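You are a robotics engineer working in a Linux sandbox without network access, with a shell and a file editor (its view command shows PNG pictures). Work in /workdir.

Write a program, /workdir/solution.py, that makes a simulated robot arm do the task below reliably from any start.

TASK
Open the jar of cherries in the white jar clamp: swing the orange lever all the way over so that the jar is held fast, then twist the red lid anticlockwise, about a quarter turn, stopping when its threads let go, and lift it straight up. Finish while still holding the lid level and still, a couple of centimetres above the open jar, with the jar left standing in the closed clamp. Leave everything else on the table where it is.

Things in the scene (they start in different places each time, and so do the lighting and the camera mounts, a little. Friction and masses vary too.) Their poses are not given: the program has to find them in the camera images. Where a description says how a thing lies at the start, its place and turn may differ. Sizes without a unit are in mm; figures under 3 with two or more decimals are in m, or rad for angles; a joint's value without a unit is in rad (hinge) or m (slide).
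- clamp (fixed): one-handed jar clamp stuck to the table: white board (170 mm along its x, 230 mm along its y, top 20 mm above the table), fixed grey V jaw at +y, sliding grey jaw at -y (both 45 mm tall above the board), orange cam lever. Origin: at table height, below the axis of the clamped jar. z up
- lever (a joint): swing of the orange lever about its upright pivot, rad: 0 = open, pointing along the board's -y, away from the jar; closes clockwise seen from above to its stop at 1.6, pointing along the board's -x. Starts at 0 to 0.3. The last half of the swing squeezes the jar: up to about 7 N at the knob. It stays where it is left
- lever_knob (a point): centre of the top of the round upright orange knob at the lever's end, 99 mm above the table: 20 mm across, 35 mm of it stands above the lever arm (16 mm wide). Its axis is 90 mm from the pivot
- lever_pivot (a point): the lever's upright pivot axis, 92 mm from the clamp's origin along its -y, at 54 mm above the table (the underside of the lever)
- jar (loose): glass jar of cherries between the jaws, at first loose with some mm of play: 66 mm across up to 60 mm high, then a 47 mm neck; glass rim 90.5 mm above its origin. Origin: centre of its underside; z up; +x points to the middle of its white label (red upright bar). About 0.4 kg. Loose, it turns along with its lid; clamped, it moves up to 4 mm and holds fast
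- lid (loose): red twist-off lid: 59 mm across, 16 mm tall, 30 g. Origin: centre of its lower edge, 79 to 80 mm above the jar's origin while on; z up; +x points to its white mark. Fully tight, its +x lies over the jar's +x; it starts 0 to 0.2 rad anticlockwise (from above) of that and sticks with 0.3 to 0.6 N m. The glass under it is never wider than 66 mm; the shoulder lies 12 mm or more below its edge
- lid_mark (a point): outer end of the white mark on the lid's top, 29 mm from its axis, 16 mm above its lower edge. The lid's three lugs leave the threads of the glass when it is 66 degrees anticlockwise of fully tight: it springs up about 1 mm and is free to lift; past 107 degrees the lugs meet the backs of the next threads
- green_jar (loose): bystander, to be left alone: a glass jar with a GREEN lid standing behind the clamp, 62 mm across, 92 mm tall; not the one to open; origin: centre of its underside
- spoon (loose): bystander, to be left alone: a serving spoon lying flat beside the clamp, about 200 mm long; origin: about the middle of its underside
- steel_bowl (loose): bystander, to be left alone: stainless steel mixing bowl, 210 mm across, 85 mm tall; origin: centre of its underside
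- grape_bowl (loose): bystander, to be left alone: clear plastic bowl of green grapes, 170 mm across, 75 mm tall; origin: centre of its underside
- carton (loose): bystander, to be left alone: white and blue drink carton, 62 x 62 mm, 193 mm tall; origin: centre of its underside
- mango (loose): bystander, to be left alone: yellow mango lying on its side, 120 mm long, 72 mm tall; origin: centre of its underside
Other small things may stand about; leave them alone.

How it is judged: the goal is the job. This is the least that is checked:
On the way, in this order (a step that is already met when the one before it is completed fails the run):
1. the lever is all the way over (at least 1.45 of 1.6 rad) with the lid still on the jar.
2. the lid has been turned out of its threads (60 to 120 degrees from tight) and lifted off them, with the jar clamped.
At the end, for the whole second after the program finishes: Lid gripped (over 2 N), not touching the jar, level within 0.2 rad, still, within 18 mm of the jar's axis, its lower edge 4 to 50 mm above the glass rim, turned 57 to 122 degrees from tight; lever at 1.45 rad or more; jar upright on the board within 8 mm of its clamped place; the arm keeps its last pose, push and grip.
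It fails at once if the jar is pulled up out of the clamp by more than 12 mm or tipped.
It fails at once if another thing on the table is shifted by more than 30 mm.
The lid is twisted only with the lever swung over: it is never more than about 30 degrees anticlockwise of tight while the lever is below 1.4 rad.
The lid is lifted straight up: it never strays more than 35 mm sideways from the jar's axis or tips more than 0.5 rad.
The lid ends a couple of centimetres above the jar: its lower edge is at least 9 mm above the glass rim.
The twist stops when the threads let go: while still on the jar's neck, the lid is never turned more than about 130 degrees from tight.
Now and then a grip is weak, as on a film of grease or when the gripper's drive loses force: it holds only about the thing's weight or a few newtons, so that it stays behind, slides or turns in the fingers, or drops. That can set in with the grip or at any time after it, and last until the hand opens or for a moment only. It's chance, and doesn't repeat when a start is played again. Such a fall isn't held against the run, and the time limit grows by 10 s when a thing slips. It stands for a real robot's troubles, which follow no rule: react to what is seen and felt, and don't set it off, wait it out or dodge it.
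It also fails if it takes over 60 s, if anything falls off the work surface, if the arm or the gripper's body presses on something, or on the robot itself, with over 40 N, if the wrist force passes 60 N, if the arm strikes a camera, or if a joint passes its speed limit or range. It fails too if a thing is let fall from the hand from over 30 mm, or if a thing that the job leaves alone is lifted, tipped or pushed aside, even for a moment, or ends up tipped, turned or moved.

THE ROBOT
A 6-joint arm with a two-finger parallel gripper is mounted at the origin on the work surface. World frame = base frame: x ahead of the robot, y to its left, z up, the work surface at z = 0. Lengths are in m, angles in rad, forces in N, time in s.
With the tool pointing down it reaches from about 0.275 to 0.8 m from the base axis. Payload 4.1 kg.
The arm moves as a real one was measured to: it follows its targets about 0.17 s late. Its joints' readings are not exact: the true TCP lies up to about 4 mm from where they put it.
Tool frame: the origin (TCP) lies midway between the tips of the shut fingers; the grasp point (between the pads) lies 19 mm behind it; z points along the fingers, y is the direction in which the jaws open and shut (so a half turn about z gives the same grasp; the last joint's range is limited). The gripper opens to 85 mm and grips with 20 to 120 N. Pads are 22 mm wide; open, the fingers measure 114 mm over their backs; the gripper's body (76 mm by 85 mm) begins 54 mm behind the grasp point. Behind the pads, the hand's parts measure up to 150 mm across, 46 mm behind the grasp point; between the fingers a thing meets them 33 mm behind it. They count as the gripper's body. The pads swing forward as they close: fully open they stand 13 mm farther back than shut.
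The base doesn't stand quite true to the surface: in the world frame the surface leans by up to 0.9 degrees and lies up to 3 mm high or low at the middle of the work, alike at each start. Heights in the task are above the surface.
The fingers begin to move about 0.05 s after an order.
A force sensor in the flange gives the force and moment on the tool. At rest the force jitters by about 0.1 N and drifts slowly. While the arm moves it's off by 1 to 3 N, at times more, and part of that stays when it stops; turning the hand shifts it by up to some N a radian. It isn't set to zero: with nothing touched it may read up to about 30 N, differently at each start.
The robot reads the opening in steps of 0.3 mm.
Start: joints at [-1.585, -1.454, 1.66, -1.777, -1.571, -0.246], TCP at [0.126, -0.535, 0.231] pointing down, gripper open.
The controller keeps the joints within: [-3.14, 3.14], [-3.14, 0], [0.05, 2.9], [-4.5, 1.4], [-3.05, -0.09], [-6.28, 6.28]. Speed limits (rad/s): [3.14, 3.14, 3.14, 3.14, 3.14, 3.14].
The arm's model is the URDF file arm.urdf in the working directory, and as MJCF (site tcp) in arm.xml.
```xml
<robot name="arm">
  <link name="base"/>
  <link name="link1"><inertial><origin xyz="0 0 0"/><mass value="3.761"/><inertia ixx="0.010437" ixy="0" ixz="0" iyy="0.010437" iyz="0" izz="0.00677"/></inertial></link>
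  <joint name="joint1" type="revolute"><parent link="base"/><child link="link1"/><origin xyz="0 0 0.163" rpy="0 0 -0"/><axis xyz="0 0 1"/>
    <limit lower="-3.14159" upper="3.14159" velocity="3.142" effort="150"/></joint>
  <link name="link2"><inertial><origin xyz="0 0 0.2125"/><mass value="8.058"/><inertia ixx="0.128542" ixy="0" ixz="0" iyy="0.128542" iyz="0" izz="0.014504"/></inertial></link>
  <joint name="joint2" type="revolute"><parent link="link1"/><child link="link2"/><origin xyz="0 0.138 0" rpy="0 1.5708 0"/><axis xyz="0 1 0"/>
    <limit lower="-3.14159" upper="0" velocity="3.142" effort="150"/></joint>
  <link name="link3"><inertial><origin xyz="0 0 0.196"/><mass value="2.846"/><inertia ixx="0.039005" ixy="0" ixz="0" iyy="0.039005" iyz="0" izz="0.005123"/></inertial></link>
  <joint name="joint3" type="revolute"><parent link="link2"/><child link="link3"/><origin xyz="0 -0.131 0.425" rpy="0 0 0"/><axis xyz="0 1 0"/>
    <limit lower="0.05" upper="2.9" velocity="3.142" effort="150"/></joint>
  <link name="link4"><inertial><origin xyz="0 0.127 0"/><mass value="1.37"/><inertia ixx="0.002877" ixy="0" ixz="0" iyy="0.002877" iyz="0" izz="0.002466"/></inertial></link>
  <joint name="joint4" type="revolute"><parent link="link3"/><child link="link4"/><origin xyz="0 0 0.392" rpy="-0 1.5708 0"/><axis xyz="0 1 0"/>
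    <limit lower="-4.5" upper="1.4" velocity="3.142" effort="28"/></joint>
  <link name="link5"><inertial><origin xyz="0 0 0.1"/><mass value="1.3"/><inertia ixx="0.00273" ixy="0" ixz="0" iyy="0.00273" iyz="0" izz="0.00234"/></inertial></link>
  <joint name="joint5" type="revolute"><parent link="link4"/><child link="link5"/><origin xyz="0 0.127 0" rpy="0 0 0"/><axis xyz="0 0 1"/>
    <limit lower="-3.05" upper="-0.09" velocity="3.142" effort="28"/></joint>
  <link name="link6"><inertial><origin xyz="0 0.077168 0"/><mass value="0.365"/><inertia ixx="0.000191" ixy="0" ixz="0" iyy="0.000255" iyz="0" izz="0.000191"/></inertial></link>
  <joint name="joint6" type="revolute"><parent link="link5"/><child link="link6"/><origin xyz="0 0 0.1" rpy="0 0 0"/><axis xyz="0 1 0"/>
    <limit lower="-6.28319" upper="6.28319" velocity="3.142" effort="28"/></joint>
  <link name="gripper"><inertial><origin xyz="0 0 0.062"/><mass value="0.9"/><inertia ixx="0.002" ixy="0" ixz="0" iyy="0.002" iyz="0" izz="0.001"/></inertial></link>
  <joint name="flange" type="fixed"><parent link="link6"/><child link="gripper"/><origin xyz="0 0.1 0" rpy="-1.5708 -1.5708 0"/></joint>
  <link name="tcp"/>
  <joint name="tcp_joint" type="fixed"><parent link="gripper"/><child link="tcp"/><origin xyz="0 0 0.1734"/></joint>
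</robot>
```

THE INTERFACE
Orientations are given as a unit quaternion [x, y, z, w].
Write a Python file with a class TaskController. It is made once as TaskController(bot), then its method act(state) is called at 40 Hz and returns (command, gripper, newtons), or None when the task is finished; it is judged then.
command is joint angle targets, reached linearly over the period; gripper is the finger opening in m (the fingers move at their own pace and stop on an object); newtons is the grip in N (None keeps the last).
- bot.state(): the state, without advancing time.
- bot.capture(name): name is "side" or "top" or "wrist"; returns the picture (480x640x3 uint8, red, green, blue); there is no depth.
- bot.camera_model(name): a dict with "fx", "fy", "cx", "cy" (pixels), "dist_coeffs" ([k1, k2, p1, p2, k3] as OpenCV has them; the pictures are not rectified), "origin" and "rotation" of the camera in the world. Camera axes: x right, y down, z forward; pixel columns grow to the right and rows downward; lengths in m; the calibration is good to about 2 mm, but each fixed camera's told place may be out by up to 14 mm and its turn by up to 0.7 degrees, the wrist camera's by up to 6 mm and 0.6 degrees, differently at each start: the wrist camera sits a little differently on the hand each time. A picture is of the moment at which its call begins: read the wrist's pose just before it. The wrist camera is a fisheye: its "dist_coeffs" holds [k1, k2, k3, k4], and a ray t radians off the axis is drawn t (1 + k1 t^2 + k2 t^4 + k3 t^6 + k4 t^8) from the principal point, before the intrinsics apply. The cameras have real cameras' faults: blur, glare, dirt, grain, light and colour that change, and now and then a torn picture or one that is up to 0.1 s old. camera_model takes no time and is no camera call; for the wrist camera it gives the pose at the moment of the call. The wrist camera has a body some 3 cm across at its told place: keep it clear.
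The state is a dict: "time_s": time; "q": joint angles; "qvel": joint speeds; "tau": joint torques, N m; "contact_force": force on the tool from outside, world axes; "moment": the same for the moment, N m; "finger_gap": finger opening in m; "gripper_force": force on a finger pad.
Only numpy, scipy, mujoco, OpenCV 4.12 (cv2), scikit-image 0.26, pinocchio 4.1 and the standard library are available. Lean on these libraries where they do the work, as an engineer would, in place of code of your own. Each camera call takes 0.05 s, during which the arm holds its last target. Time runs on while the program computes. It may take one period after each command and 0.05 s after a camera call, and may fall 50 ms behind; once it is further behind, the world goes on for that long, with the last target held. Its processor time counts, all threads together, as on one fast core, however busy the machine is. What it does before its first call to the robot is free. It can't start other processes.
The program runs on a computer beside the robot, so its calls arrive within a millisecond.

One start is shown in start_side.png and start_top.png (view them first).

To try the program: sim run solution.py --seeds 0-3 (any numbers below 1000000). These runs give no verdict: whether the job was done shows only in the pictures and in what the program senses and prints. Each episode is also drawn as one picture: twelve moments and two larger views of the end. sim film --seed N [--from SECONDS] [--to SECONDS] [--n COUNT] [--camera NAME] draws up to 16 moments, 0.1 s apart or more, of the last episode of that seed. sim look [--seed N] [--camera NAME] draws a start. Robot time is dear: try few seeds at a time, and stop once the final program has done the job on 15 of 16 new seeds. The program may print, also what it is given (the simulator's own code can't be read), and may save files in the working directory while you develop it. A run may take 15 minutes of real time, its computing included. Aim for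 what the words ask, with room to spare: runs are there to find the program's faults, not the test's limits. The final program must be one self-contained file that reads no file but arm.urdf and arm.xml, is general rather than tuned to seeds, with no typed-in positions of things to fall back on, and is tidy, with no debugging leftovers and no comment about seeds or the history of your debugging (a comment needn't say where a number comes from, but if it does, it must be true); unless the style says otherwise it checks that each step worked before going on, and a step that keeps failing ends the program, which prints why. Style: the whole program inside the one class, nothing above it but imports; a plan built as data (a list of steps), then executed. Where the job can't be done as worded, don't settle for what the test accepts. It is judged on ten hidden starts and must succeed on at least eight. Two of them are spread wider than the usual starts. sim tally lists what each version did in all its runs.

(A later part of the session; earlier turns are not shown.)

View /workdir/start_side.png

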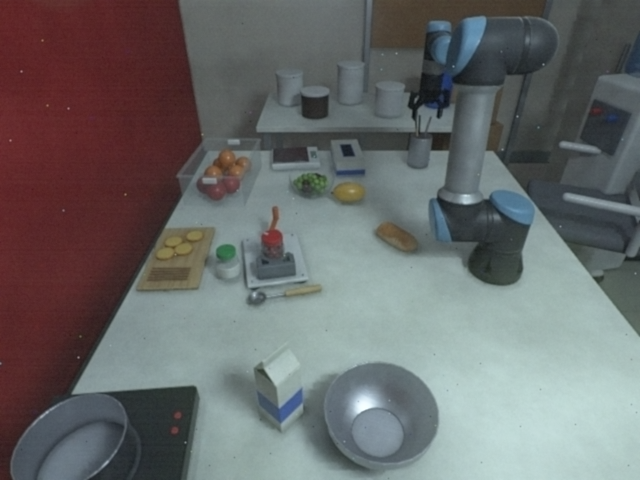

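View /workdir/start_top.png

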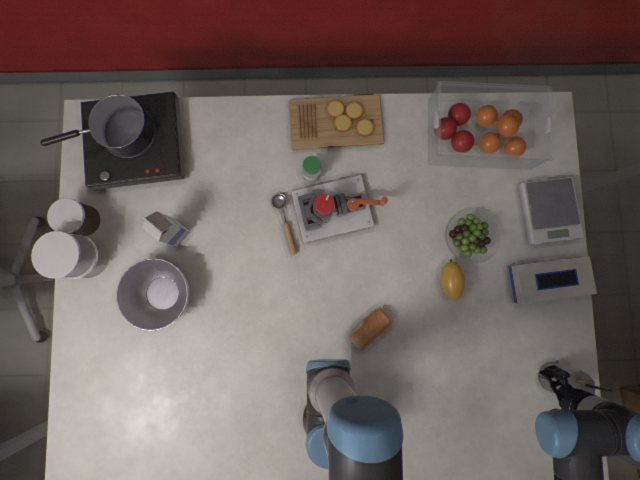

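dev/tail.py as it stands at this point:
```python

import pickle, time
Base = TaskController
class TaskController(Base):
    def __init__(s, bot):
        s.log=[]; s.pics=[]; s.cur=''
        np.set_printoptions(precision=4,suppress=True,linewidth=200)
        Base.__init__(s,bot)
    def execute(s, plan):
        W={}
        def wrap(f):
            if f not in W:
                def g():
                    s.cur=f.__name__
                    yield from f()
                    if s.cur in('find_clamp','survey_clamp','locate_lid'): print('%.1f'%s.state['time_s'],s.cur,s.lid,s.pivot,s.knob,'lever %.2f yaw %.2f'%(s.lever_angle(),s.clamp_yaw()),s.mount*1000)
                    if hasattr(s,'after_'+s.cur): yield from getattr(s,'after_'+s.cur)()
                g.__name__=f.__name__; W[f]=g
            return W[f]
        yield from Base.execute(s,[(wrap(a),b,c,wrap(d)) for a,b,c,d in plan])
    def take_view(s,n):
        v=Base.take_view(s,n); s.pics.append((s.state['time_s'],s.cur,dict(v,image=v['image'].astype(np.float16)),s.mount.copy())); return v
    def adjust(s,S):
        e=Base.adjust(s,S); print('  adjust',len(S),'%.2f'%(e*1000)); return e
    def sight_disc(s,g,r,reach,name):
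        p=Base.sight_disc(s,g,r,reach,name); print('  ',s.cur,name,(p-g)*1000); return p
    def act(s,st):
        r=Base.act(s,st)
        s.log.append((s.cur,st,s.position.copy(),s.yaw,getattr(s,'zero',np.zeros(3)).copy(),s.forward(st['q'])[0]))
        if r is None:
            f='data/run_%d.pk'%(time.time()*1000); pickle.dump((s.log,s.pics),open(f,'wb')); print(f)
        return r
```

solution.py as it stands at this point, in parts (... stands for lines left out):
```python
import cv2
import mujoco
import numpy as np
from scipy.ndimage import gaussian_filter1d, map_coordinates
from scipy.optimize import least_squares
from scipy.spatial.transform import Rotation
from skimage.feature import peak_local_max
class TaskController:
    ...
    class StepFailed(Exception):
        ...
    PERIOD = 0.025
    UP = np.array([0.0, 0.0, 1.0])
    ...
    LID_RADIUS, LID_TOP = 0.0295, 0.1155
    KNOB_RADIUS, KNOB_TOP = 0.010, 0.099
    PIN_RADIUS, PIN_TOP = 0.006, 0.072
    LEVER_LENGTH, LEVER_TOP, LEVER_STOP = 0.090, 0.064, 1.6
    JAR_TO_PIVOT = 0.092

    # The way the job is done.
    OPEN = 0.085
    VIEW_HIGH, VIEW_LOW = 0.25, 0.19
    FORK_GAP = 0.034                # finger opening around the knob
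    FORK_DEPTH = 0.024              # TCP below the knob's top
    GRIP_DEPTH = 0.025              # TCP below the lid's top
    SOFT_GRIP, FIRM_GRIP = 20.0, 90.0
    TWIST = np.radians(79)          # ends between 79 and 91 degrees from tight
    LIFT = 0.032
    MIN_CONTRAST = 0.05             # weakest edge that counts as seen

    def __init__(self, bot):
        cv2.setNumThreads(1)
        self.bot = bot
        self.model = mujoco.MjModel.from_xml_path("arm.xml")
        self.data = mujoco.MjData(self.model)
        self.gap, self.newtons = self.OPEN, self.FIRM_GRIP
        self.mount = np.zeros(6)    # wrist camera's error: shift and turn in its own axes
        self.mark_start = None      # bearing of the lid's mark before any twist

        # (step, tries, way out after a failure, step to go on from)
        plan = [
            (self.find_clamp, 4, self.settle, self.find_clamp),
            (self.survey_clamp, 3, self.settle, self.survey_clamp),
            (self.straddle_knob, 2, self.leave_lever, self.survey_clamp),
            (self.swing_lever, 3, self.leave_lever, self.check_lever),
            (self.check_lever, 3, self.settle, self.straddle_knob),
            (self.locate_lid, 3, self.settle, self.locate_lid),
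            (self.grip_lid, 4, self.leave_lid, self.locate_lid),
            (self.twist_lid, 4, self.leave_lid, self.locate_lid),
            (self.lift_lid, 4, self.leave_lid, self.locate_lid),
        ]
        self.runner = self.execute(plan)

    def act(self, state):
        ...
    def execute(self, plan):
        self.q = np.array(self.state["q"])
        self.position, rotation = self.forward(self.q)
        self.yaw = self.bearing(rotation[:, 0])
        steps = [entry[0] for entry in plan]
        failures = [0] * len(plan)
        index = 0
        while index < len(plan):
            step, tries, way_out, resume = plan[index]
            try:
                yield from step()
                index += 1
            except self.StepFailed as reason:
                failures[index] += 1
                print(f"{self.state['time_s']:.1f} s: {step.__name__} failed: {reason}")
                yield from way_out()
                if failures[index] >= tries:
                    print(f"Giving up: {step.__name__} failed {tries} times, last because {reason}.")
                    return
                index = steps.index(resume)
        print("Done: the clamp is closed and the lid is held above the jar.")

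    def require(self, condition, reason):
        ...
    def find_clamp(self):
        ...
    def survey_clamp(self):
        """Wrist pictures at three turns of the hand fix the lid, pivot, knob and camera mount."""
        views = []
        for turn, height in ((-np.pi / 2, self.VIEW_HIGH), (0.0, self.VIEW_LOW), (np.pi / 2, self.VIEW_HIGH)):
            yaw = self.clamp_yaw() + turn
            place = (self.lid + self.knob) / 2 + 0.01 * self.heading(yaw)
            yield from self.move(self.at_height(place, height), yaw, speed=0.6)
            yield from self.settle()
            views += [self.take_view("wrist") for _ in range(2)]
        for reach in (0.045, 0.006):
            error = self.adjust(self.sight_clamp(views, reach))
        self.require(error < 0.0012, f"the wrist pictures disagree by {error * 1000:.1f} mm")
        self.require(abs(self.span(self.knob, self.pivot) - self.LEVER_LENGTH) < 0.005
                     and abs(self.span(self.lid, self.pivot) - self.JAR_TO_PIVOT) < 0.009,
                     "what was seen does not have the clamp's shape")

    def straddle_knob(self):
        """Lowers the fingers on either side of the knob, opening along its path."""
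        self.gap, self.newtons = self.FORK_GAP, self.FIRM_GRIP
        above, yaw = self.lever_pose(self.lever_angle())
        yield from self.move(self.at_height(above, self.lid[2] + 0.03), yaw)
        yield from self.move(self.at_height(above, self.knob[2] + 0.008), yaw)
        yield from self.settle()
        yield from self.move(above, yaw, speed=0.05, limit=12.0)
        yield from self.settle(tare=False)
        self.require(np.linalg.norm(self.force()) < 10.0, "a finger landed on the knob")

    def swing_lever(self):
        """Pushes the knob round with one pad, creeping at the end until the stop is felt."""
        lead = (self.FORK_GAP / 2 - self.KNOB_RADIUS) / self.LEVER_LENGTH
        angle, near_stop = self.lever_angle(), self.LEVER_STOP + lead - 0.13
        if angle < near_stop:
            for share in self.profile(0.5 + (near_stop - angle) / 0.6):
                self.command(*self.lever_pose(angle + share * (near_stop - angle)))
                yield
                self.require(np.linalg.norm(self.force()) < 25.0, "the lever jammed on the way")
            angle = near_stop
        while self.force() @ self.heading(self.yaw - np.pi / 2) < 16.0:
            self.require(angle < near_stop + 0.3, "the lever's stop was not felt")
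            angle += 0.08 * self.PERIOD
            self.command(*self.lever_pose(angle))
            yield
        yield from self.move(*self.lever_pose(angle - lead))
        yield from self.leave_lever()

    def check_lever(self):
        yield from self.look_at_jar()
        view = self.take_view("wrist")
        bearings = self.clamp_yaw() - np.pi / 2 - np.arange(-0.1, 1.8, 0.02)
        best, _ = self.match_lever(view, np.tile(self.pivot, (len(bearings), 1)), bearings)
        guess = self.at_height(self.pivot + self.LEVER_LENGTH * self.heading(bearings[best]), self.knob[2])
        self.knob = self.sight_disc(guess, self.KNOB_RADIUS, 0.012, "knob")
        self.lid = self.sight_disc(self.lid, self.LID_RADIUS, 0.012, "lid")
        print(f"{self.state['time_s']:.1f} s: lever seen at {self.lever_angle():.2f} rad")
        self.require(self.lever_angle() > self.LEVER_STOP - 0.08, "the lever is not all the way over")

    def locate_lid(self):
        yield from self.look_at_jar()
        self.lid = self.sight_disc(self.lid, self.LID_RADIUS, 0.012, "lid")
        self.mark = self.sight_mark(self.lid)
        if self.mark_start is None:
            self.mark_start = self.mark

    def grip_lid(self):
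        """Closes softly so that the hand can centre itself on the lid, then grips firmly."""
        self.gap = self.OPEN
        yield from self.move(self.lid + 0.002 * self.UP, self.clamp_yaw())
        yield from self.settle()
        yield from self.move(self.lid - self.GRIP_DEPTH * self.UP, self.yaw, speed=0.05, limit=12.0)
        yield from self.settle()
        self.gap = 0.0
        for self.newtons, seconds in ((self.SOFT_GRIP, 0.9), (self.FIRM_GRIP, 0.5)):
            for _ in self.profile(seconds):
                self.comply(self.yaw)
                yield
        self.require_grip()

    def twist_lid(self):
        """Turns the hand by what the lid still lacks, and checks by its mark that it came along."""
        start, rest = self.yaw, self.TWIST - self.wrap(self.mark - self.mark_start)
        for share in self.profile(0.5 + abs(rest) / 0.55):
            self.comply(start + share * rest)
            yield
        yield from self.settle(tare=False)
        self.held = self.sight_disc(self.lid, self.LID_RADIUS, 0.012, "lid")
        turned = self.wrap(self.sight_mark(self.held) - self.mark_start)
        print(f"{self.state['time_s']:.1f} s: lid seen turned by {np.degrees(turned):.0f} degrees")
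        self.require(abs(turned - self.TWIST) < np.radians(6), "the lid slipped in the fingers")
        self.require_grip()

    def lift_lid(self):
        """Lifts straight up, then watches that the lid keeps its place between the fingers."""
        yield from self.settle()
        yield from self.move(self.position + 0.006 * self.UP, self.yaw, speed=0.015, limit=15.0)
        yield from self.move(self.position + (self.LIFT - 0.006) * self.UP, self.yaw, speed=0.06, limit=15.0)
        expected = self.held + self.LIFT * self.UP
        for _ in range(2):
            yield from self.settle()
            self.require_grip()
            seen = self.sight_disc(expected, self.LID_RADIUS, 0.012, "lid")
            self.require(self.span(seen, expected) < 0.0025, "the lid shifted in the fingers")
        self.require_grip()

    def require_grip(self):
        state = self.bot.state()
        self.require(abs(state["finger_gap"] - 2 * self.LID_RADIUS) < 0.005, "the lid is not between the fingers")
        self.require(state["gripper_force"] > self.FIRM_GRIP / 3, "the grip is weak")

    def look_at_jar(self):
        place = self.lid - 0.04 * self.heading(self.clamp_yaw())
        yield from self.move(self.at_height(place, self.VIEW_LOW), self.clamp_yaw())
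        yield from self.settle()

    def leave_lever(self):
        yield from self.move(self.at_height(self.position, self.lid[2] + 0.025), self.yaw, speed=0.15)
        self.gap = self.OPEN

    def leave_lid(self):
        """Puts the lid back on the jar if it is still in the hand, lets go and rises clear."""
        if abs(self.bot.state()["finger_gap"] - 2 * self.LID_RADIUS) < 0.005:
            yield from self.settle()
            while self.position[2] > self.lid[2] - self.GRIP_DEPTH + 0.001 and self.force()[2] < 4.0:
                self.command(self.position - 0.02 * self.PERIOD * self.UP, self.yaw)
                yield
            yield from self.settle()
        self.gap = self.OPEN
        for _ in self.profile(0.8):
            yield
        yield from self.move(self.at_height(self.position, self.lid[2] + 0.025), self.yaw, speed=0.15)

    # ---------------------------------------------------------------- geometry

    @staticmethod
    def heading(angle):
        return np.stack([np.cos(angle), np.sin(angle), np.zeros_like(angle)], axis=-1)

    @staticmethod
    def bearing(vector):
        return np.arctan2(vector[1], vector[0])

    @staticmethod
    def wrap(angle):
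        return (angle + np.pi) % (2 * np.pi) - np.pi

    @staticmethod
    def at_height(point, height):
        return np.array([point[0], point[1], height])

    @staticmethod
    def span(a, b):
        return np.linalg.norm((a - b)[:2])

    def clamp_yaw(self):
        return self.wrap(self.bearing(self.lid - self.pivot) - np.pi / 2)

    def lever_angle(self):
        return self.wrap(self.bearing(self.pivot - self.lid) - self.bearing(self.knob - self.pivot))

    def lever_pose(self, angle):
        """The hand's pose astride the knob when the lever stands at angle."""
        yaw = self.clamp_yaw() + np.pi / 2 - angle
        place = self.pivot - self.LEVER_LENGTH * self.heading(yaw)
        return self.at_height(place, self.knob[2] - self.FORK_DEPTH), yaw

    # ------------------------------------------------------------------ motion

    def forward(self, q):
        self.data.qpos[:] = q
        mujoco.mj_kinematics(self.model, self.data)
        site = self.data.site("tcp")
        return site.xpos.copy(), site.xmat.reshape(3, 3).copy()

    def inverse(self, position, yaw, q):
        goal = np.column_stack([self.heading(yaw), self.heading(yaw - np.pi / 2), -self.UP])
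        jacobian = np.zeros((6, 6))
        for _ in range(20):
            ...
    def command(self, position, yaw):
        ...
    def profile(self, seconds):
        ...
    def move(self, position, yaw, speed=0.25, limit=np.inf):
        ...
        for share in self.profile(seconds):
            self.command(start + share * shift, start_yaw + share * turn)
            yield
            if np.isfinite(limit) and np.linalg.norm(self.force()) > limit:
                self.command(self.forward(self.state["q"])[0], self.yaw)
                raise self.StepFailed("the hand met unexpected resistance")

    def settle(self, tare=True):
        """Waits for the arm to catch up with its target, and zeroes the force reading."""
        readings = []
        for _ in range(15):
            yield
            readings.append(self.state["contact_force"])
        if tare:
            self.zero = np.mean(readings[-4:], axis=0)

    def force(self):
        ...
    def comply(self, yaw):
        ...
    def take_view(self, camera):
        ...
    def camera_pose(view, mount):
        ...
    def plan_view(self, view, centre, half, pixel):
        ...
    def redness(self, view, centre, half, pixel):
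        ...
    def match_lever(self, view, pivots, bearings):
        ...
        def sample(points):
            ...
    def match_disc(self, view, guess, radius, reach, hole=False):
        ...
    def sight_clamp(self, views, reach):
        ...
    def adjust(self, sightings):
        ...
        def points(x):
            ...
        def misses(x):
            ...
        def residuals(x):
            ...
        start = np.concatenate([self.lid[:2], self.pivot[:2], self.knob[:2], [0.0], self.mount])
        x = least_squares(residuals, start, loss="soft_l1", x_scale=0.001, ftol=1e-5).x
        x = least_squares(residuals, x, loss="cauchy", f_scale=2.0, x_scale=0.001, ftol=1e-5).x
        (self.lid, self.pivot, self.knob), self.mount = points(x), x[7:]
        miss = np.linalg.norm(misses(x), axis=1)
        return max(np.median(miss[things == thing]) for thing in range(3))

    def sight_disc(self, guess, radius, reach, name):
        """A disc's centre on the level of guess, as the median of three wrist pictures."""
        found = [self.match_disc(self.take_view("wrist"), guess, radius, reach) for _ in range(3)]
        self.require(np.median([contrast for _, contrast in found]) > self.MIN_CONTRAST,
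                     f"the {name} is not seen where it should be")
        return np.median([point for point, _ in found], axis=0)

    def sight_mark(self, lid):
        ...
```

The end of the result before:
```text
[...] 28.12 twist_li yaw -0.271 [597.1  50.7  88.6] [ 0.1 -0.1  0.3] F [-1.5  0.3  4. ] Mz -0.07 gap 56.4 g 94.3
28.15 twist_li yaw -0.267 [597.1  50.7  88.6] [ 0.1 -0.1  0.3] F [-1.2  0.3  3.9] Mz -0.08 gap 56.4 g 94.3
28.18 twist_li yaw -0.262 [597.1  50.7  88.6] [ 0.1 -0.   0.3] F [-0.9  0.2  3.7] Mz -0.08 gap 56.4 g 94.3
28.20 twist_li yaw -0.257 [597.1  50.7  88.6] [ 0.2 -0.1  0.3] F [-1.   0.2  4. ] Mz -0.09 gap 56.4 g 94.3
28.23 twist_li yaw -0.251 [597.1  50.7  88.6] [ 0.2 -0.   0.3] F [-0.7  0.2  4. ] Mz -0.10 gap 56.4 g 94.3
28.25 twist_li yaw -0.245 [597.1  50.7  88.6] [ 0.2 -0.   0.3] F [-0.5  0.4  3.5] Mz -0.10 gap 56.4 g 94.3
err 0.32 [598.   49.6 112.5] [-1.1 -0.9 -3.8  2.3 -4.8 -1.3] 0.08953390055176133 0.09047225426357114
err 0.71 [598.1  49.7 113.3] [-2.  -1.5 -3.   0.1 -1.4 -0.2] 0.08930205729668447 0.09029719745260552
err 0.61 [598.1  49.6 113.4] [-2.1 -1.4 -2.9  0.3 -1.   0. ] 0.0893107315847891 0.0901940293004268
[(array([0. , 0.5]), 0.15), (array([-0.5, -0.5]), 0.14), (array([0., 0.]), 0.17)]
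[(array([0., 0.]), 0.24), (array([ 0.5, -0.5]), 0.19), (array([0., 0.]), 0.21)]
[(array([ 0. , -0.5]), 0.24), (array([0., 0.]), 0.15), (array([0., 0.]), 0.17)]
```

```bash
cd /workdir; cat > dev/ed.py <<'E'
s=open('solution.py').read()
def rep(a,b):
    global s
    assert s.count(a)==1,a
    s=s.replace(a,b)
def between(a,b,new):
    global s
    i=s.index(a); j=s.index(b,i); s=s[:i]+new+s[j:]
between("        self.mark_start = None ","        self.runner =",'''        self.mark_start = None      # bearing of the lid's mark before any twist
        self.setbacks = 0

        # (step, tries, way out after a failure, step to go on from)
        plan = [
            (self.find_clamp, 5, self.settle, self.find_clamp),
            (self.survey_clamp, 3, self.settle, self.survey_clamp),
            (self.straddle_knob, 3, self.leave_lever, self.survey_clamp),
            (self.swing_lever, 3, self.leave_lever, self.locate_lever),
            (self.locate_lever, 3, self.settle, self.locate_lever),
            (self.check_lever, 3, self.settle, self.straddle_knob),
            (self.locate_lid, 4, self.settle, self.locate_lid),
            (self.grip_lid, 4, self.leave_lid, self.locate_lid),
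            (self.twist_lid, 4, self.leave_lid, self.locate_lid),
            (self.lift_lid, 4, self.leave_lid, self.locate_lid),
        ]
''')
rep("""                failures[index] += 1
""","""                failures[index] += 1
                self.setbacks += 1
""")
rep("(self.lid + self.knob) / 2 + 0.01 * self.heading(yaw)","(self.lid + self.knob) / 2 + 0.01 * self.heading(yaw) + self.sidestep(yaw)")
rep("error < 0.0012","error < 0.002")
rep("for reach in (0.045, 0.006)","for reach in (0.045, 0.008)")
between("    def straddle_knob","    # ---------------------------------------------------------------- geometry",'''    def straddle_knob(self):
        """Lowers the fingers on either side of the knob, opening along its path."""
        self.gap, self.newtons = self.FORK_GAP, self.FIRM_GRIP
        place, yaw = self.lever_pose(self.lever_angle())
        yield from self.move(self.at_height(place, self.lid[2] + 0.03), yaw)
        yield from self.move(self.at_height(place, self.knob[2] + 0.008), yaw)
        yield from self.settle()
        yield from self.move(place, yaw, speed=0.05, guard=self.require_free)

    def swing_lever(self):
        """Pushes the knob round with one pad, creeping at the end until the stop is felt."""
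        lead = (self.FORK_GAP / 2 - self.KNOB_RADIUS) / self.LEVER_LENGTH
        angle, near_stop = self.lever_angle(), self.LEVER_STOP + lead - 0.12
        if angle < near_stop:
            for share in self.profile(0.5 + (near_stop - angle) / 0.6):
                self.command(*self.lever_pose(angle + share * (near_stop - angle)))
                yield
                self.require_free(25.0)
            angle = near_stop
        while self.force() @ self.heading(self.yaw - np.pi / 2) < self.STOP_FORCE:
            self.require(angle < near_stop + 0.3, "the lever's stop was not felt")
            angle += 0.08 * self.PERIOD
            self.command(*self.lever_pose(angle))
            yield
        yield from self.move(*self.lever_pose(angle - lead))
        yield from self.leave_lever()

    def locate_lever(self):
        """Finds the knob anywhere on its arc, and the lid where the jaws have pushed it."""
        yield from self.look_at_jar()
        bearings = self.clamp_yaw() - np.pi / 2 - np.arange(-0.1, 1.8, 0.02)
        best, _ = self.match_lever(self.take_view("wrist"), np.tile(self.pivot, (len(bearings), 1)), bearings)
        guess = self.at_height(self.pivot + self.LEVER_LENGTH * self.heading(bearings[best]), self.knob[2])
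        knob = self.sight_disc(guess, self.KNOB_RADIUS, "knob")
        self.require(abs(self.span(knob, self.pivot) - self.LEVER_LENGTH) < 0.006, "the knob is not seen on its arc")
        self.knob, self.lid = knob, self.sight_disc(self.lid, self.LID_RADIUS, "lid")

    def check_lever(self):
        self.report(f"lever seen at {self.lever_angle():.2f} rad")
        self.require(self.lever_angle() > self.LEVER_STOP - 0.08, "the lever is not all the way over")
        yield

    def locate_lid(self):
        yield from self.look_at_jar()
        self.lid = self.sight_disc(self.lid, self.LID_RADIUS, "lid")
        self.mark = self.sight_mark(self.lid)
        self.require(abs(self.twist_left(self.mark) - self.TWIST / 2) < self.TWIST / 2 + np.radians(25),
                     "the lid's mark is seen where it cannot be")

    def grip_lid(self):
        """Closes softly so that the hand can centre itself on the lid, then grips firmly.

        The hand is wound back first, so that the twist ends with the orange lever
        out of the way behind the lid's edge in the wrist picture.
        """
        self.gap = self.OPEN
        yaw = self.clamp_yaw() - self.twist_left(self.mark)
        yield from self.move(self.lid + 0.002 * self.UP, yaw)
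        yield from self.settle()
        yield from self.move(self.lid - self.GRIP_DEPTH * self.UP, yaw, speed=0.06, guard=self.require_free)
        yield from self.settle()
        self.gap = 0.0
        for newtons, seconds in ((self.SOFT_GRIP, 0.6), (self.FIRM_GRIP, 0.4)):
            self.newtons = newtons
            for _ in self.profile(seconds):
                self.comply(yaw)
                yield
        self.require_grip()
        self.require(abs(self.wrap(self.sight_mark(self.lid) - self.mark)) < np.radians(10),
                     "two views of the lid's mark disagree")
        if self.mark_start is None:
            self.mark_start = self.mark

    def twist_lid(self):
        """Turns the hand by what the lid still lacks, and checks by its mark that it came along."""
        start, turn = self.yaw, self.twist_left(self.mark)
        for share in self.profile(0.4 + abs(turn) / 0.6):
            self.comply(start + share * turn)
            yield
            self.require_grip()
            self.require_free(35.0)
        yield from self.settle(tare=False)
        self.held = self.sight_disc(self.lid, self.LID_RADIUS, "lid")
        left = self.twist_left(self.sight_mark(self.held))
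        self.report(f"lid seen turned by {np.degrees(self.TWIST - left):.0f} degrees")
        self.require(abs(left) < np.radians(6), "the lid slipped in the fingers")

    def lift_lid(self):
        """Lifts straight up, slowly at first, then checks that the lid kept its place in the hand."""
        def guard():
            self.require_grip()
            self.require_free(15.0)

        start = self.position
        yield from self.move(start + 0.005 * self.UP, self.yaw, speed=0.015, guard=guard)
        yield from self.move(start + self.LIFT * self.UP, self.yaw, speed=0.06, guard=guard)
        expected = self.held + self.LIFT * self.UP
        for _ in range(2):
            yield from self.settle()
            self.require_grip()
            seen = self.sight_disc(expected, self.LID_RADIUS, "lid")
            self.require(self.span(seen, expected) < 0.0025, "the lid shifted in the fingers")
        self.require_grip()

    # ---------------------------------------------------------- parts of steps

    def lid_in_hand(self):
        return abs(self.bot.state()["finger_gap"] - 2 * self.LID_RADIUS) < 0.006

    def require_grip(self):
        self.require(self.lid_in_hand(), "the lid is not between the fingers")
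        self.require(self.bot.state()["gripper_force"] > self.FIRM_GRIP / 3, "the grip is weak")

    def require_free(self, limit=12.0):
        """If the hand meets more than limit, pulls the target back to where the arm is and fails."""
        if np.linalg.norm(self.force()) > limit:
            self.command(self.forward(self.state["q"])[0], self.yaw)
            raise self.StepFailed("the hand met unexpected resistance")

    def twist_left(self, mark):
        return self.TWIST if self.mark_start is None else self.wrap(self.mark_start + self.TWIST - mark)

    def sidestep(self, yaw):
        """Moves the viewpoint after each setback, past any dirt or glare in the picture."""
        return (0.0, 0.025, -0.025)[self.setbacks % 3] * self.heading(yaw + np.pi / 2)

    def look_at_jar(self):
        yaw = self.clamp_yaw()
        place = self.at_height(self.lid - 0.04 * self.heading(yaw) + self.sidestep(yaw), self.VIEW_LOW)
        if np.linalg.norm(place - self.position) > 0.01:
            yield from self.move(place, yaw, speed=0.35)
            yield from self.settle()
        yield

    def rise_clear(self):
        yield from self.move(self.at_height(self.position, self.lid[2] + 0.025), self.yaw, speed=0.15)

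    def leave_lever(self):
        yield from self.rise_clear()
        self.gap = self.OPEN

    def leave_lid(self):
        """Puts the lid back on the jar if it is still in the hand, lets go and rises clear."""
        yield from self.settle()
        while (self.gap == 0.0 and self.lid_in_hand() and self.force()[2] < 4.0
               and self.position[2] > self.lid[2] - self.GRIP_DEPTH + 0.002):
            self.command(self.position - 0.015 * self.PERIOD * self.UP, self.yaw)
            yield
        yield from self.settle()
        self.gap = self.OPEN
        for _ in self.profile(0.6):
            yield
        yield from self.rise_clear()

''')
between("    def move(","    def settle",'''    def move(self, position, yaw, speed=0.25, guard=None):
        """Straight move at up to speed and 70 % of the joints' limit; guard is called each period."""
        start, shift = self.position, position - self.position
        start_yaw, turn = self.yaw, yaw - self.yaw
        path = [self.q]
        for share in np.linspace(0.1, 1, 10):
            path.append(self.inverse(start + share * shift, start_yaw + share * turn, path[-1]))
        joint_travel = 10 * np.abs(np.diff(path, axis=0)).max()
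        seconds = 0.15 + 1.875 * max(np.linalg.norm(shift) / speed, joint_travel / 2.2)
        for share in self.profile(seconds):
            self.command(start + share * shift, start_yaw + share * turn)
            yield
            if guard:
                guard()

''')
rep('''    def sight_disc(self, guess, radius, reach, name):''','''    def sight_disc(self, guess, radius, name):''')
rep('''self.take_view("wrist"), guess, radius, reach) for''','''self.take_view("wrist"), guess, radius, 0.014) for''')
rep("    SOFT_GRIP, FIRM","    STOP_FORCE = 18.0               # well above the lever's own resistance\n    SOFT_GRIP, FIRM")
rep('''print(f"{self.state['time_s']:.1f} s: {step.__name__} failed: {reason}")''','''self.report(f"{step.__name__} failed: {reason}")''')
rep('print(f"Giving up: {step','self.report(f"giving up: {step')
rep('''times, last because {reason}.")''','''times, last because {reason}")''')
rep('print("Done: the clamp is closed and the lid is held above the jar.")','''self.report("done: the clamp is closed and the lid is held above the jar")

    def report(self, text):
        print(f"{self.state['time_s']:.1f} s: {text}")''')
open('solution.py','w').write(s)
E
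python3 dev/ed.py; sed -i 's/def sight_disc(s,g,r,reach,name)/def sight_disc(s,g,r,name)/; s/Base.sight_disc(s,g,r,reach,name)/Base.sight_disc(s,g,r,name)/' dev/tail.py
cat solution.py dev/tail.py > dev/run.py; sim run dev/run.py --seeds 10-13
```

```text
seed 10: ran (29.5 s)
  peaks (forces smoothed over 0.04 s; joint_speed as a share of its limit): {'wrist_N': 20.78, 'joint_speed': 0.6}
  printed:
    0.1 find_clamp [ 0.615  -0.066   0.1155] [ 0.5866 -0.1535  0.072 ] [ 0.5545 -0.2376  0.099 ] lever 0.05 yaw -0.31 [0. 0. 0. 0. 0. 0.]
      adjust 18 0.52
      adjust 18 0.65
    6.4 survey_clamp [ 0.6146 -0.0674  0.1124] [ 0.5922 -0.153   0.0689] [ 0.5563 -0.2347  0.0959] lever 0.16 yaw -0.26 [ 2.3723 -0.5501 -3.7468 -1.4245  4.0566  0.6986]
       locate_lever knob [-1.5 -5.5  0. ]
       locate_lever lid [0.5 3.5 0. ]
    17.0 s: lever seen at 1.60 rad
       locate_lid lid [0. 0. 0.]
    17.4 locate_lid [ 0.6151 -0.0639  0.1124] [ 0.5922 -0.153   0.0689] [ 0.506  -0.1281  0.0959] lever 1.60 yaw -0.25 [ 2.3723 -0.5501 -3.7468 -1.4245  4.0566  0.6986]
       twist_lid lid [0.5 0.  0. ]
    25.1 s: lid seen turned by 75 degrees
       lift_lid lid [0.5 0.  0. ]
       lift_lid lid [0.5 0.  0. ]
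    28.1 s: done: the clamp is closed and the lid is held above the jar
    data/run_1799218504654.pk
seed 11: ran (29.49 s, 0.12 s of it while the program computed)
  peaks (forces smoothed over 0.04 s; joint_speed as a share of its limit): {'wrist_N': 19.45, 'joint_speed': 0.6}
  printed:
    0.1 find_clamp [0.507  0.012  0.1155] [ 0.4786 -0.0755  0.072 ] [ 0.4343 -0.1539  0.099 ] lever 0.20 yaw -0.31 [0. 0. 0. 0. 0. 0.]
      adjust 18 0.38
      adjust 18 0.51
    6.3 survey_clamp [0.5203 0.0119 0.113 ] [ 0.4916 -0.0734  0.0695] [ 0.4465 -0.1508  0.0965] lever 0.20 yaw -0.32 [-2.8243 -1.311  -3.3565  1.7722 -3.2468 -0.5616]
       locate_lever knob [-3. -6.  0.]
       locate_lever lid [-0.5  0.5  0. ]
    17.0 s: lever seen at 1.61 rad
       locate_lid lid [0. 0. 0.]
    17.4 locate_lid [0.5198 0.0124 0.113 ] [ 0.4916 -0.0734  0.0695] [ 0.4069 -0.0416  0.0965] lever 1.61 yaw -0.32 [-2.8243 -1.311  -3.3565  1.7722 -3.2468 -0.5616]
       twist_lid lid [0.  0.5 0. ]
    25.0 s: lid seen turned by 77 degrees
       lift_lid lid [0. 0. 0.]
       lift_lid lid [0. 0. 0.]
    28.0 s: done: the clamp is closed and the lid is held above the jar
    data/run_1799218504904.pk
seed 12: ran (30.07 s, 0.07 s of it while the program computed)
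  peaks (forces smoothed over 0.04 s; joint_speed as a share of its limit): {'wrist_N': 22.03, 'joint_speed': 0.6}
  printed:
    0.1 find_clamp [0.492  0.198  0.1155] [0.4697 0.1087 0.072 ] [0.448  0.0214 0.099 ] lever 0.00 yaw -0.24 [0. 0. 0. 0. 0. 0.]
      adjust 18 0.44
      adjust 18 0.55
    6.8 survey_clamp [0.4887 0.1918 0.1155] [0.4683 0.1052 0.072 ] [0.4458 0.0182 0.099 ] lever 0.02 yaw -0.23 [-0.3464  3.033   0.9016 -1.4911  2.2259  0.9504]
       locate_lever knob [0.5 2.5 0. ]
       locate_lever lid [-0.5  1.5  0. ]
    17.6 s: lever seen at 1.60 rad
       locate_lid lid [0. 0. 0.]
    18.0 locate_lid [0.4882 0.1933 0.1155] [0.4683 0.1052 0.072 ] [0.381  0.1274 0.099 ] lever 1.60 yaw -0.22 [-0.3464  3.033   0.9016 -1.4911  2.2259  0.9504]
       twist_lid lid [-1.  -0.5  0. ]
    25.6 s: lid seen turned by 76 degrees
       lift_lid lid [0. 0. 0.]
       lift_lid lid [0. 0. 0.]
    28.6 s: done: the clamp is closed and the lid is held above the jar
    data/run_1799218507244.pk
seed 13: ran (29.89 s, 0.19 s of it while the program computed)
  peaks (forces smoothed over 0.04 s; joint_speed as a share of its limit): {'wrist_N': 20.9, 'joint_speed': 0.6}
  printed:
    0.1 find_clamp [0.654  0.027  0.1155] [ 0.6636 -0.0645  0.072 ] [ 0.6595 -0.1544  0.099 ] lever 0.15 yaw 0.10 [0. 0. 0. 0. 0. 0.]
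      adjust 18 0.50
      adjust 18 1.18
    6.8 survey_clamp [0.6391 0.0213 0.1143] [ 0.6527 -0.0664  0.0708] [ 0.6437 -0.1554  0.0978] lever 0.25 yaw 0.15 [-4.577   1.6598 -0.6869 -4.863  -0.5339  0.6877]
       locate_lever knob [ 0.  -4.5  0. ]
       locate_lever lid [-1.5  2.5  0. ]
    17.3 s: lever seen at 1.60 rad
       locate_lid lid [0. 0. 0.]
    17.7 locate_lid [0.6376 0.0238 0.1143] [ 0.6527 -0.0664  0.0708] [ 0.563  -0.0784  0.0978] lever 1.60 yaw 0.17 [-4.577   1.6598 -0.6869 -4.863  -0.5339  0.6877]
       twist_lid lid [-1.  0.  0.]
    25.4 s: lid seen turned by 76 degrees
       lift_lid lid [0.  0.5 0. ]
       lift_lid lid [0.  0.5 0. ]
    28.4 s: done: the clamp is closed and the lid is held above the jar
    data/run_1799218502302.pk
seed 10 drawn, picture: /workdir/pics/film_9_10.png
seed 11 drawn, picture: /workdir/pics/film_9_11.png
seed 12 drawn, picture: /workdir/pics/film_9_12.png
seed 13 drawn, picture: /workdir/pics/film_9_13.png
4 run
```

```bash
cd /workdir; cat > dev/t.py <<'E'
import sys; sys.path.insert(0,'.')
import numpy as np,pickle,glob,cv2
from solution import TaskController as T
np.set_printoptions(precision=2,suppress=True,linewidth=200)
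rows=[]
for f in sys.argv[1:]:
    log,pics=pickle.load(open(f,'rb'))
    tw=[l for l in log if l[0]=='twist_lid']
    print('Mz',np.array([l[1]['moment'][2] for l in tw[::5]])-tw[0][1]['moment'][2])
    for n in ['straddle_knob','swing_lever','grip_lid','twist_lid','lift_lid']:
        print('  ',n,np.abs([l[1]['contact_force']-l[4] for l in log if l[0]==n]).max(0),end='')
    print()
    row=[]
    for n in ['locate_lid','grip_lid','twist_lid','lift_lid']:
        v=[p[2] for p in pics if p[1]==n][-1]
        row.append(np.clip(v['image'].astype(np.float32)*150,0,255).astype(np.uint8)[100:,140:580,::-1])
    rows.append(np.hstack(row))
cv2.imwrite('m.png',np.vstack(rows))
E
python3 dev/t.py data/run_17992185{04654,04904,07244,02302}.pk
```

View /workdir/m.png

```text
Mz [ 0.   -0.   -0.04 -0.09 -0.11 -0.1  -0.1  -0.1  -0.11 -0.1  -0.09 -0.06 -0.06 -0.04 -0.02 -0.    0.03  0.06  0.08  0.09  0.1   0.12  0.11  0.11  0.12]
   straddle_knob [0.88 1.01 1.7 ]   swing_lever [ 8.46 20.46  5.6 ]   grip_lid [2.96 3.84 9.42]   twist_lid [2.24 3.24 6.53]   lift_lid [1.95 3.65 4.81]
Mz [ 0.   -0.01 -0.05 -0.09 -0.08 -0.09 -0.08 -0.07 -0.08 -0.06 -0.05 -0.04 -0.02 -0.02 -0.    0.01  0.02  0.03  0.03  0.04  0.04  0.05  0.05  0.05  0.05]
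   straddle_knob [1.11 1.27 1.72]   swing_lever [ 8.18 20.53  7.56]   grip_lid [ 4.48  1.56 10.64]   twist_lid [4.91 1.33 6.42]   lift_lid [4.25 1.1  4.31]
Mz [ 0.   -0.   -0.05 -0.07 -0.07 -0.09 -0.09 -0.09 -0.09 -0.1  -0.12 -0.13 -0.15 -0.17 -0.19 -0.21 -0.23 -0.25 -0.26 -0.28 -0.28 -0.28 -0.28 -0.28 -0.28]
   straddle_knob [1.21 1.08 1.56]   swing_lever [ 7.02 22.61  7.83]   grip_lid [ 2.75  2.24 11.4 ]   twist_lid [3.34 2.2  6.93]   lift_lid [4.63 1.87 3.75]
Mz [ 0.    0.   -0.03 -0.07 -0.08 -0.1  -0.11 -0.11 -0.14 -0.14 -0.16 -0.16 -0.18 -0.18 -0.18 -0.18 -0.17 -0.16 -0.16 -0.15 -0.14 -0.14 -0.13 -0.14 -0.13]
   straddle_knob [0.72 1.04 2.01]   swing_lever [ 4.71 21.32  4.67]   grip_lid [5.59 3.77 9.68]   twist_lid [4.02 3.27 5.69]   lift_lid [3.84 3.83 4.5 ]
```

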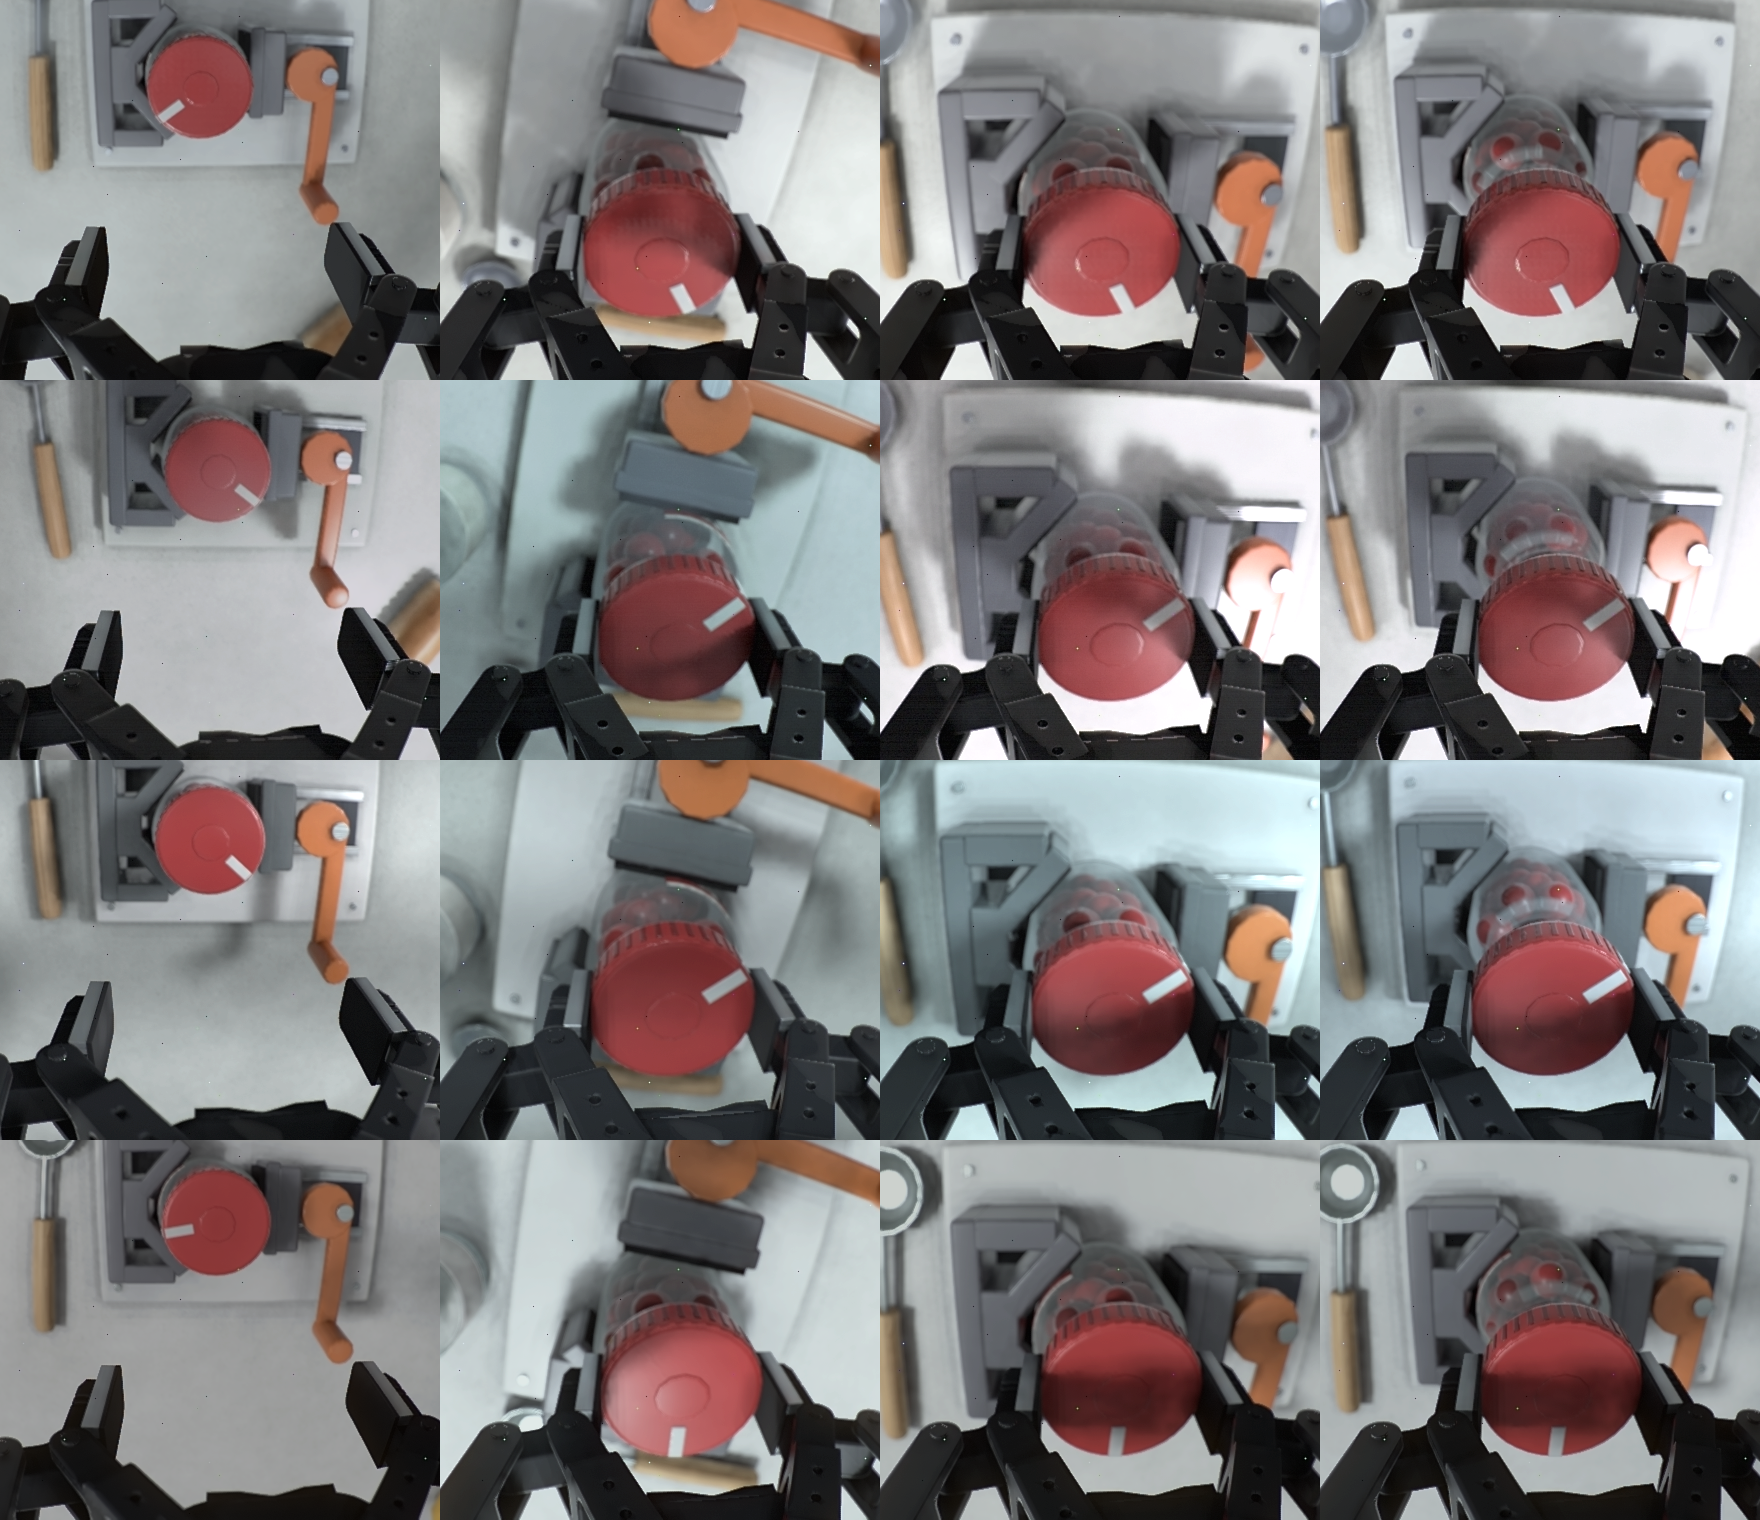

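```bash
cd /workdir; cat > dev/ed2.py <<'E'
exec(open('dev/ed.py').read().split('between("        self.mark_start = None')[0])
rep("self.lid - 0.04 * self.heading(yaw)","self.lid - 0.055 * self.heading(yaw)")
rep('''        self.require(abs(self.wrap(self.sight_mark(self.lid) - self.mark)) < np.radians(10),
                     "two views of the lid's mark disagree")
        if self.mark_start is None:
            self.mark_start = self.mark
''','''        mark = self.sight_mark(self.sight_disc(self.lid, self.LID_RADIUS, "lid"))
        self.require(abs(self.wrap(mark - self.mark)) < np.radians(12), "two views of the lid's mark disagree")
        self.mark = mark
        if self.mark_start is None:
            self.mark_start = mark
''')
rep("np.radians(79)          # ends between 79 and 91","np.radians(80)          # ends between 80 and 92")
open('solution.py','w').write(s)
E
python3 dev/ed2.py
cat > dev/injA.py <<'E'
B2=TaskController
class TaskController(B2):
    n={}; force_gap=None
    def act(s,st):
        r=B2.act(s,st)
        s.n[s.cur]=k=s.n.get(s.cur,0)+1
        s.force_gap=None
        if s.cur=='twist_lid' and 40<k<65: s.force_gap=0.061
        if s.cur=='lift_lid' and 75<k<90: s.force_gap=0.064
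        if r and s.force_gap: return r[0],s.force_gap,r[2]
        return r
    def require_grip(s):
        if s.cur=='twist_lid' and s.n.get(s.cur,0)<85: return
        B2.require_grip(s)
E
cat > dev/injB.py <<'E'
B2=TaskController
class TaskController(B2):
    n={}; hit=False; short=False
    def act(s,st):
        r=B2.act(s,st)
        s.n[s.cur]=s.n.get(s.cur,0)+1
        return r
    def require_free(s,limit=12.0):
        if s.cur=='swing_lever' and s.n.get(s.cur,0)==60: limit=0
        B2.require_free(s,limit)
    def require_grip(s):
        if s.cur=='lift_lid' and s.n.get(s.cur,0)>75 and not s.hit:
            s.hit=True; s.require(False,'injected weak')
        B2.require_grip(s)
E
cat solution.py dev/tail.py dev/injA.py > dev/runA.py; cat solution.py dev/tail.py dev/injB.py > dev/runB.py; sim run dev/runA.py --seeds 20;  sim run dev/runB.py --seeds 21
```

```text
seed 20: stopped at 48.25 s: the program stopped with an error, or used up its computing time (48.25 s)
  peaks (forces smoothed over 0.04 s; joint_speed as a share of its limit): {'wrist_N': 29.11, 'joint_speed': 0.6}
  printed:
    Traceback (most recent call last):
      File "/workdir/dev/runA.py", line 574, in act
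        r=B2.act(s,st)
      File "/workdir/dev/runA.py", line 568, in act
        f='data/run_%d.pk'%(time.time()*1000); pickle.dump((s.log,s.pics),open(f,'wb')); print(f)
                                               ~~~~~~~~~~~^^^^^^^^^^^^^^^^^^^^^^^^^^^^^
    OSError: [Errno 27] File too large
    0.1 find_clamp [0.504  0.072  0.1155] [ 0.504 -0.02   0.072] [ 0.4995 -0.1099  0.099 ] lever 0.05 yaw 0.00 [0. 0. 0. 0. 0. 0.]
      adjust 18 0.70
      adjust 18 0.91
    6.5 survey_clamp [0.5041 0.0829 0.1147] [ 0.5052 -0.0057  0.0712] [ 0.4988 -0.0952  0.0982] lever 0.08 yaw 0.01 [-1.3148  1.4496 -0.32    0.1474  2.4768  1.1956]
       locate_lever knob [0. 3. 0.]
       locate_lever lid [-0.5  2.   0. ]
    17.4 s: lever seen at 1.60 rad
       locate_lid lid [0. 0. 0.]
    17.8 locate_lid [0.5036 0.0849 0.1147] [ 0.5052 -0.0057  0.0712] [ 0.4153 -0.0048  0.0982] lever 1.60 yaw 0.02 [-1.3148  1.4496 -0.32    0.1474  2.4768  1.1956]
       grip_lid lid [0. 0. 0.]
       twist_lid lid [-0.5 -0.5  0. ]
    25.6 s: lid seen turned by 53 degrees
    25.6 s: twist_lid failed: the lid slipped in the fingers
       locate_lid lid [-0.5 -0.5  0. ]
    29.0 locate_lid [0.5031 0.0844 0.1147] [ 0.5052 -0.0057  0.0712] [ 0.4153 -0.0048  0.0982] lever 1.60 yaw 0.02 [-1.3148  1.4496 -0.32    0.1474  2.4768  1.1956]
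       grip_lid lid [0. 0. 0.]
       twist_lid lid [0. 0. 0.]
    34.9 s: lid seen turned by 83 degrees
    37.4 s: lift_lid failed: the grip is weak
       locate_lid lid [0.  0.5 0. ]
    40.1 locate_lid [0.5031 0.0849 0.1147] [ 0.5052 -0.0057  0.0712] [ 0.4153 -0.0048  0.0982] lever 1.60 yaw 0.02 [-1.3148  1.4496 -0.32    0.1474  2.4768  1.1956]
       grip_lid lid [ 0.5 -0.5  0. ]
       twist_lid lid [ 0.5 -0.5  0. ]
    45.1 s: lid seen turned by 80 degrees
       lift_lid lid [0. 0. 0.]
       lift_lid lid [0. 0. 0.]
    48.1 s: done: the clamp is closed and the lid is held above the jar
seed 20 drawn, picture: /workdir/pics/film_10_20.png
1 run
seed 21: stopped at 48.53 s: the program stopped with an error, or used up its computing time (48.53 s, 0.08 s of it while the program computed)
  peaks (forces smoothed over 0.04 s; joint_speed as a share of its limit): {'wrist_N': 22.5, 'joint_speed': 0.6}
  printed:
    Traceback (most recent call last):
      File "/workdir/dev/runB.py", line 574, in act
        r=B2.act(s,st)
      File "/workdir/dev/runB.py", line 568, in act
        f='data/run_%d.pk'%(time.time()*1000); pickle.dump((s.log,s.pics),open(f,'wb')); print(f)
                                               ~~~~~~~~~~~^^^^^^^^^^^^^^^^^^^^^^^^^^^^^
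    OSError: [Errno 27] File too large
    0.1 find_clamp [0.603  0.132  0.1155] [0.5746 0.0445 0.072 ] [ 0.5264 -0.0316  0.099 ] lever 0.25 yaw -0.31 [0. 0. 0. 0. 0. 0.]
      adjust 18 0.53
      adjust 18 0.95
    6.8 survey_clamp [0.5884 0.1212 0.1143] [0.5611 0.0344 0.0708] [ 0.5117 -0.0403  0.0978] lever 0.28 yaw -0.30 [-1.3116  3.4506 -0.2822 -3.1605 -2.3615 -0.392 ]
    12.0 s: swing_lever failed: the hand met unexpected resistance
       locate_lever knob [-0.5 -0.5  0. ]
       locate_lever lid [-0.5  0.   0. ]
    14.5 s: lever seen at 0.90 rad
    14.5 s: check_lever failed: the lever is not all the way over
       locate_lever knob [0.  0.5 0. ]
       locate_lever lid [0.  0.5 0. ]
    24.5 s: lever seen at 1.59 rad
       locate_lid lid [0. 0. 0.]
    24.9 locate_lid [0.5879 0.1217 0.1143] [0.5611 0.0344 0.0708] [0.4754 0.0622 0.0978] lever 1.59 yaw -0.30 [-1.3116  3.4506 -0.2822 -3.1605 -2.3615 -0.392 ]
       grip_lid lid [ 0.5 -0.5  0. ]
       twist_lid lid [0.  0.5 0. ]
    32.8 s: lid seen turned by 81 degrees
    35.2 s: lift_lid failed: injected weak
       locate_lid lid [-0.5  0.   0. ]
    40.4 locate_lid [0.5874 0.1217 0.1143] [0.5611 0.0344 0.0708] [0.4754 0.0622 0.0978] lever 1.59 yaw -0.29 [-1.3116  3.4506 -0.2822 -3.1605 -2.3615 -0.392 ]
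       grip_lid lid [0.5 0.5 0. ]
       twist_lid lid [0.5 0.5 0. ]
    45.4 s: lid seen turned by 80 degrees
       lift_lid lid [0. 0. 0.]
       lift_lid lid [0. 0. 0.]
    48.4 s: done: the clamp is closed and the lid is held above the jar
seed 21 drawn, picture: /workdir/pics/film_11_21.png
1 run
```

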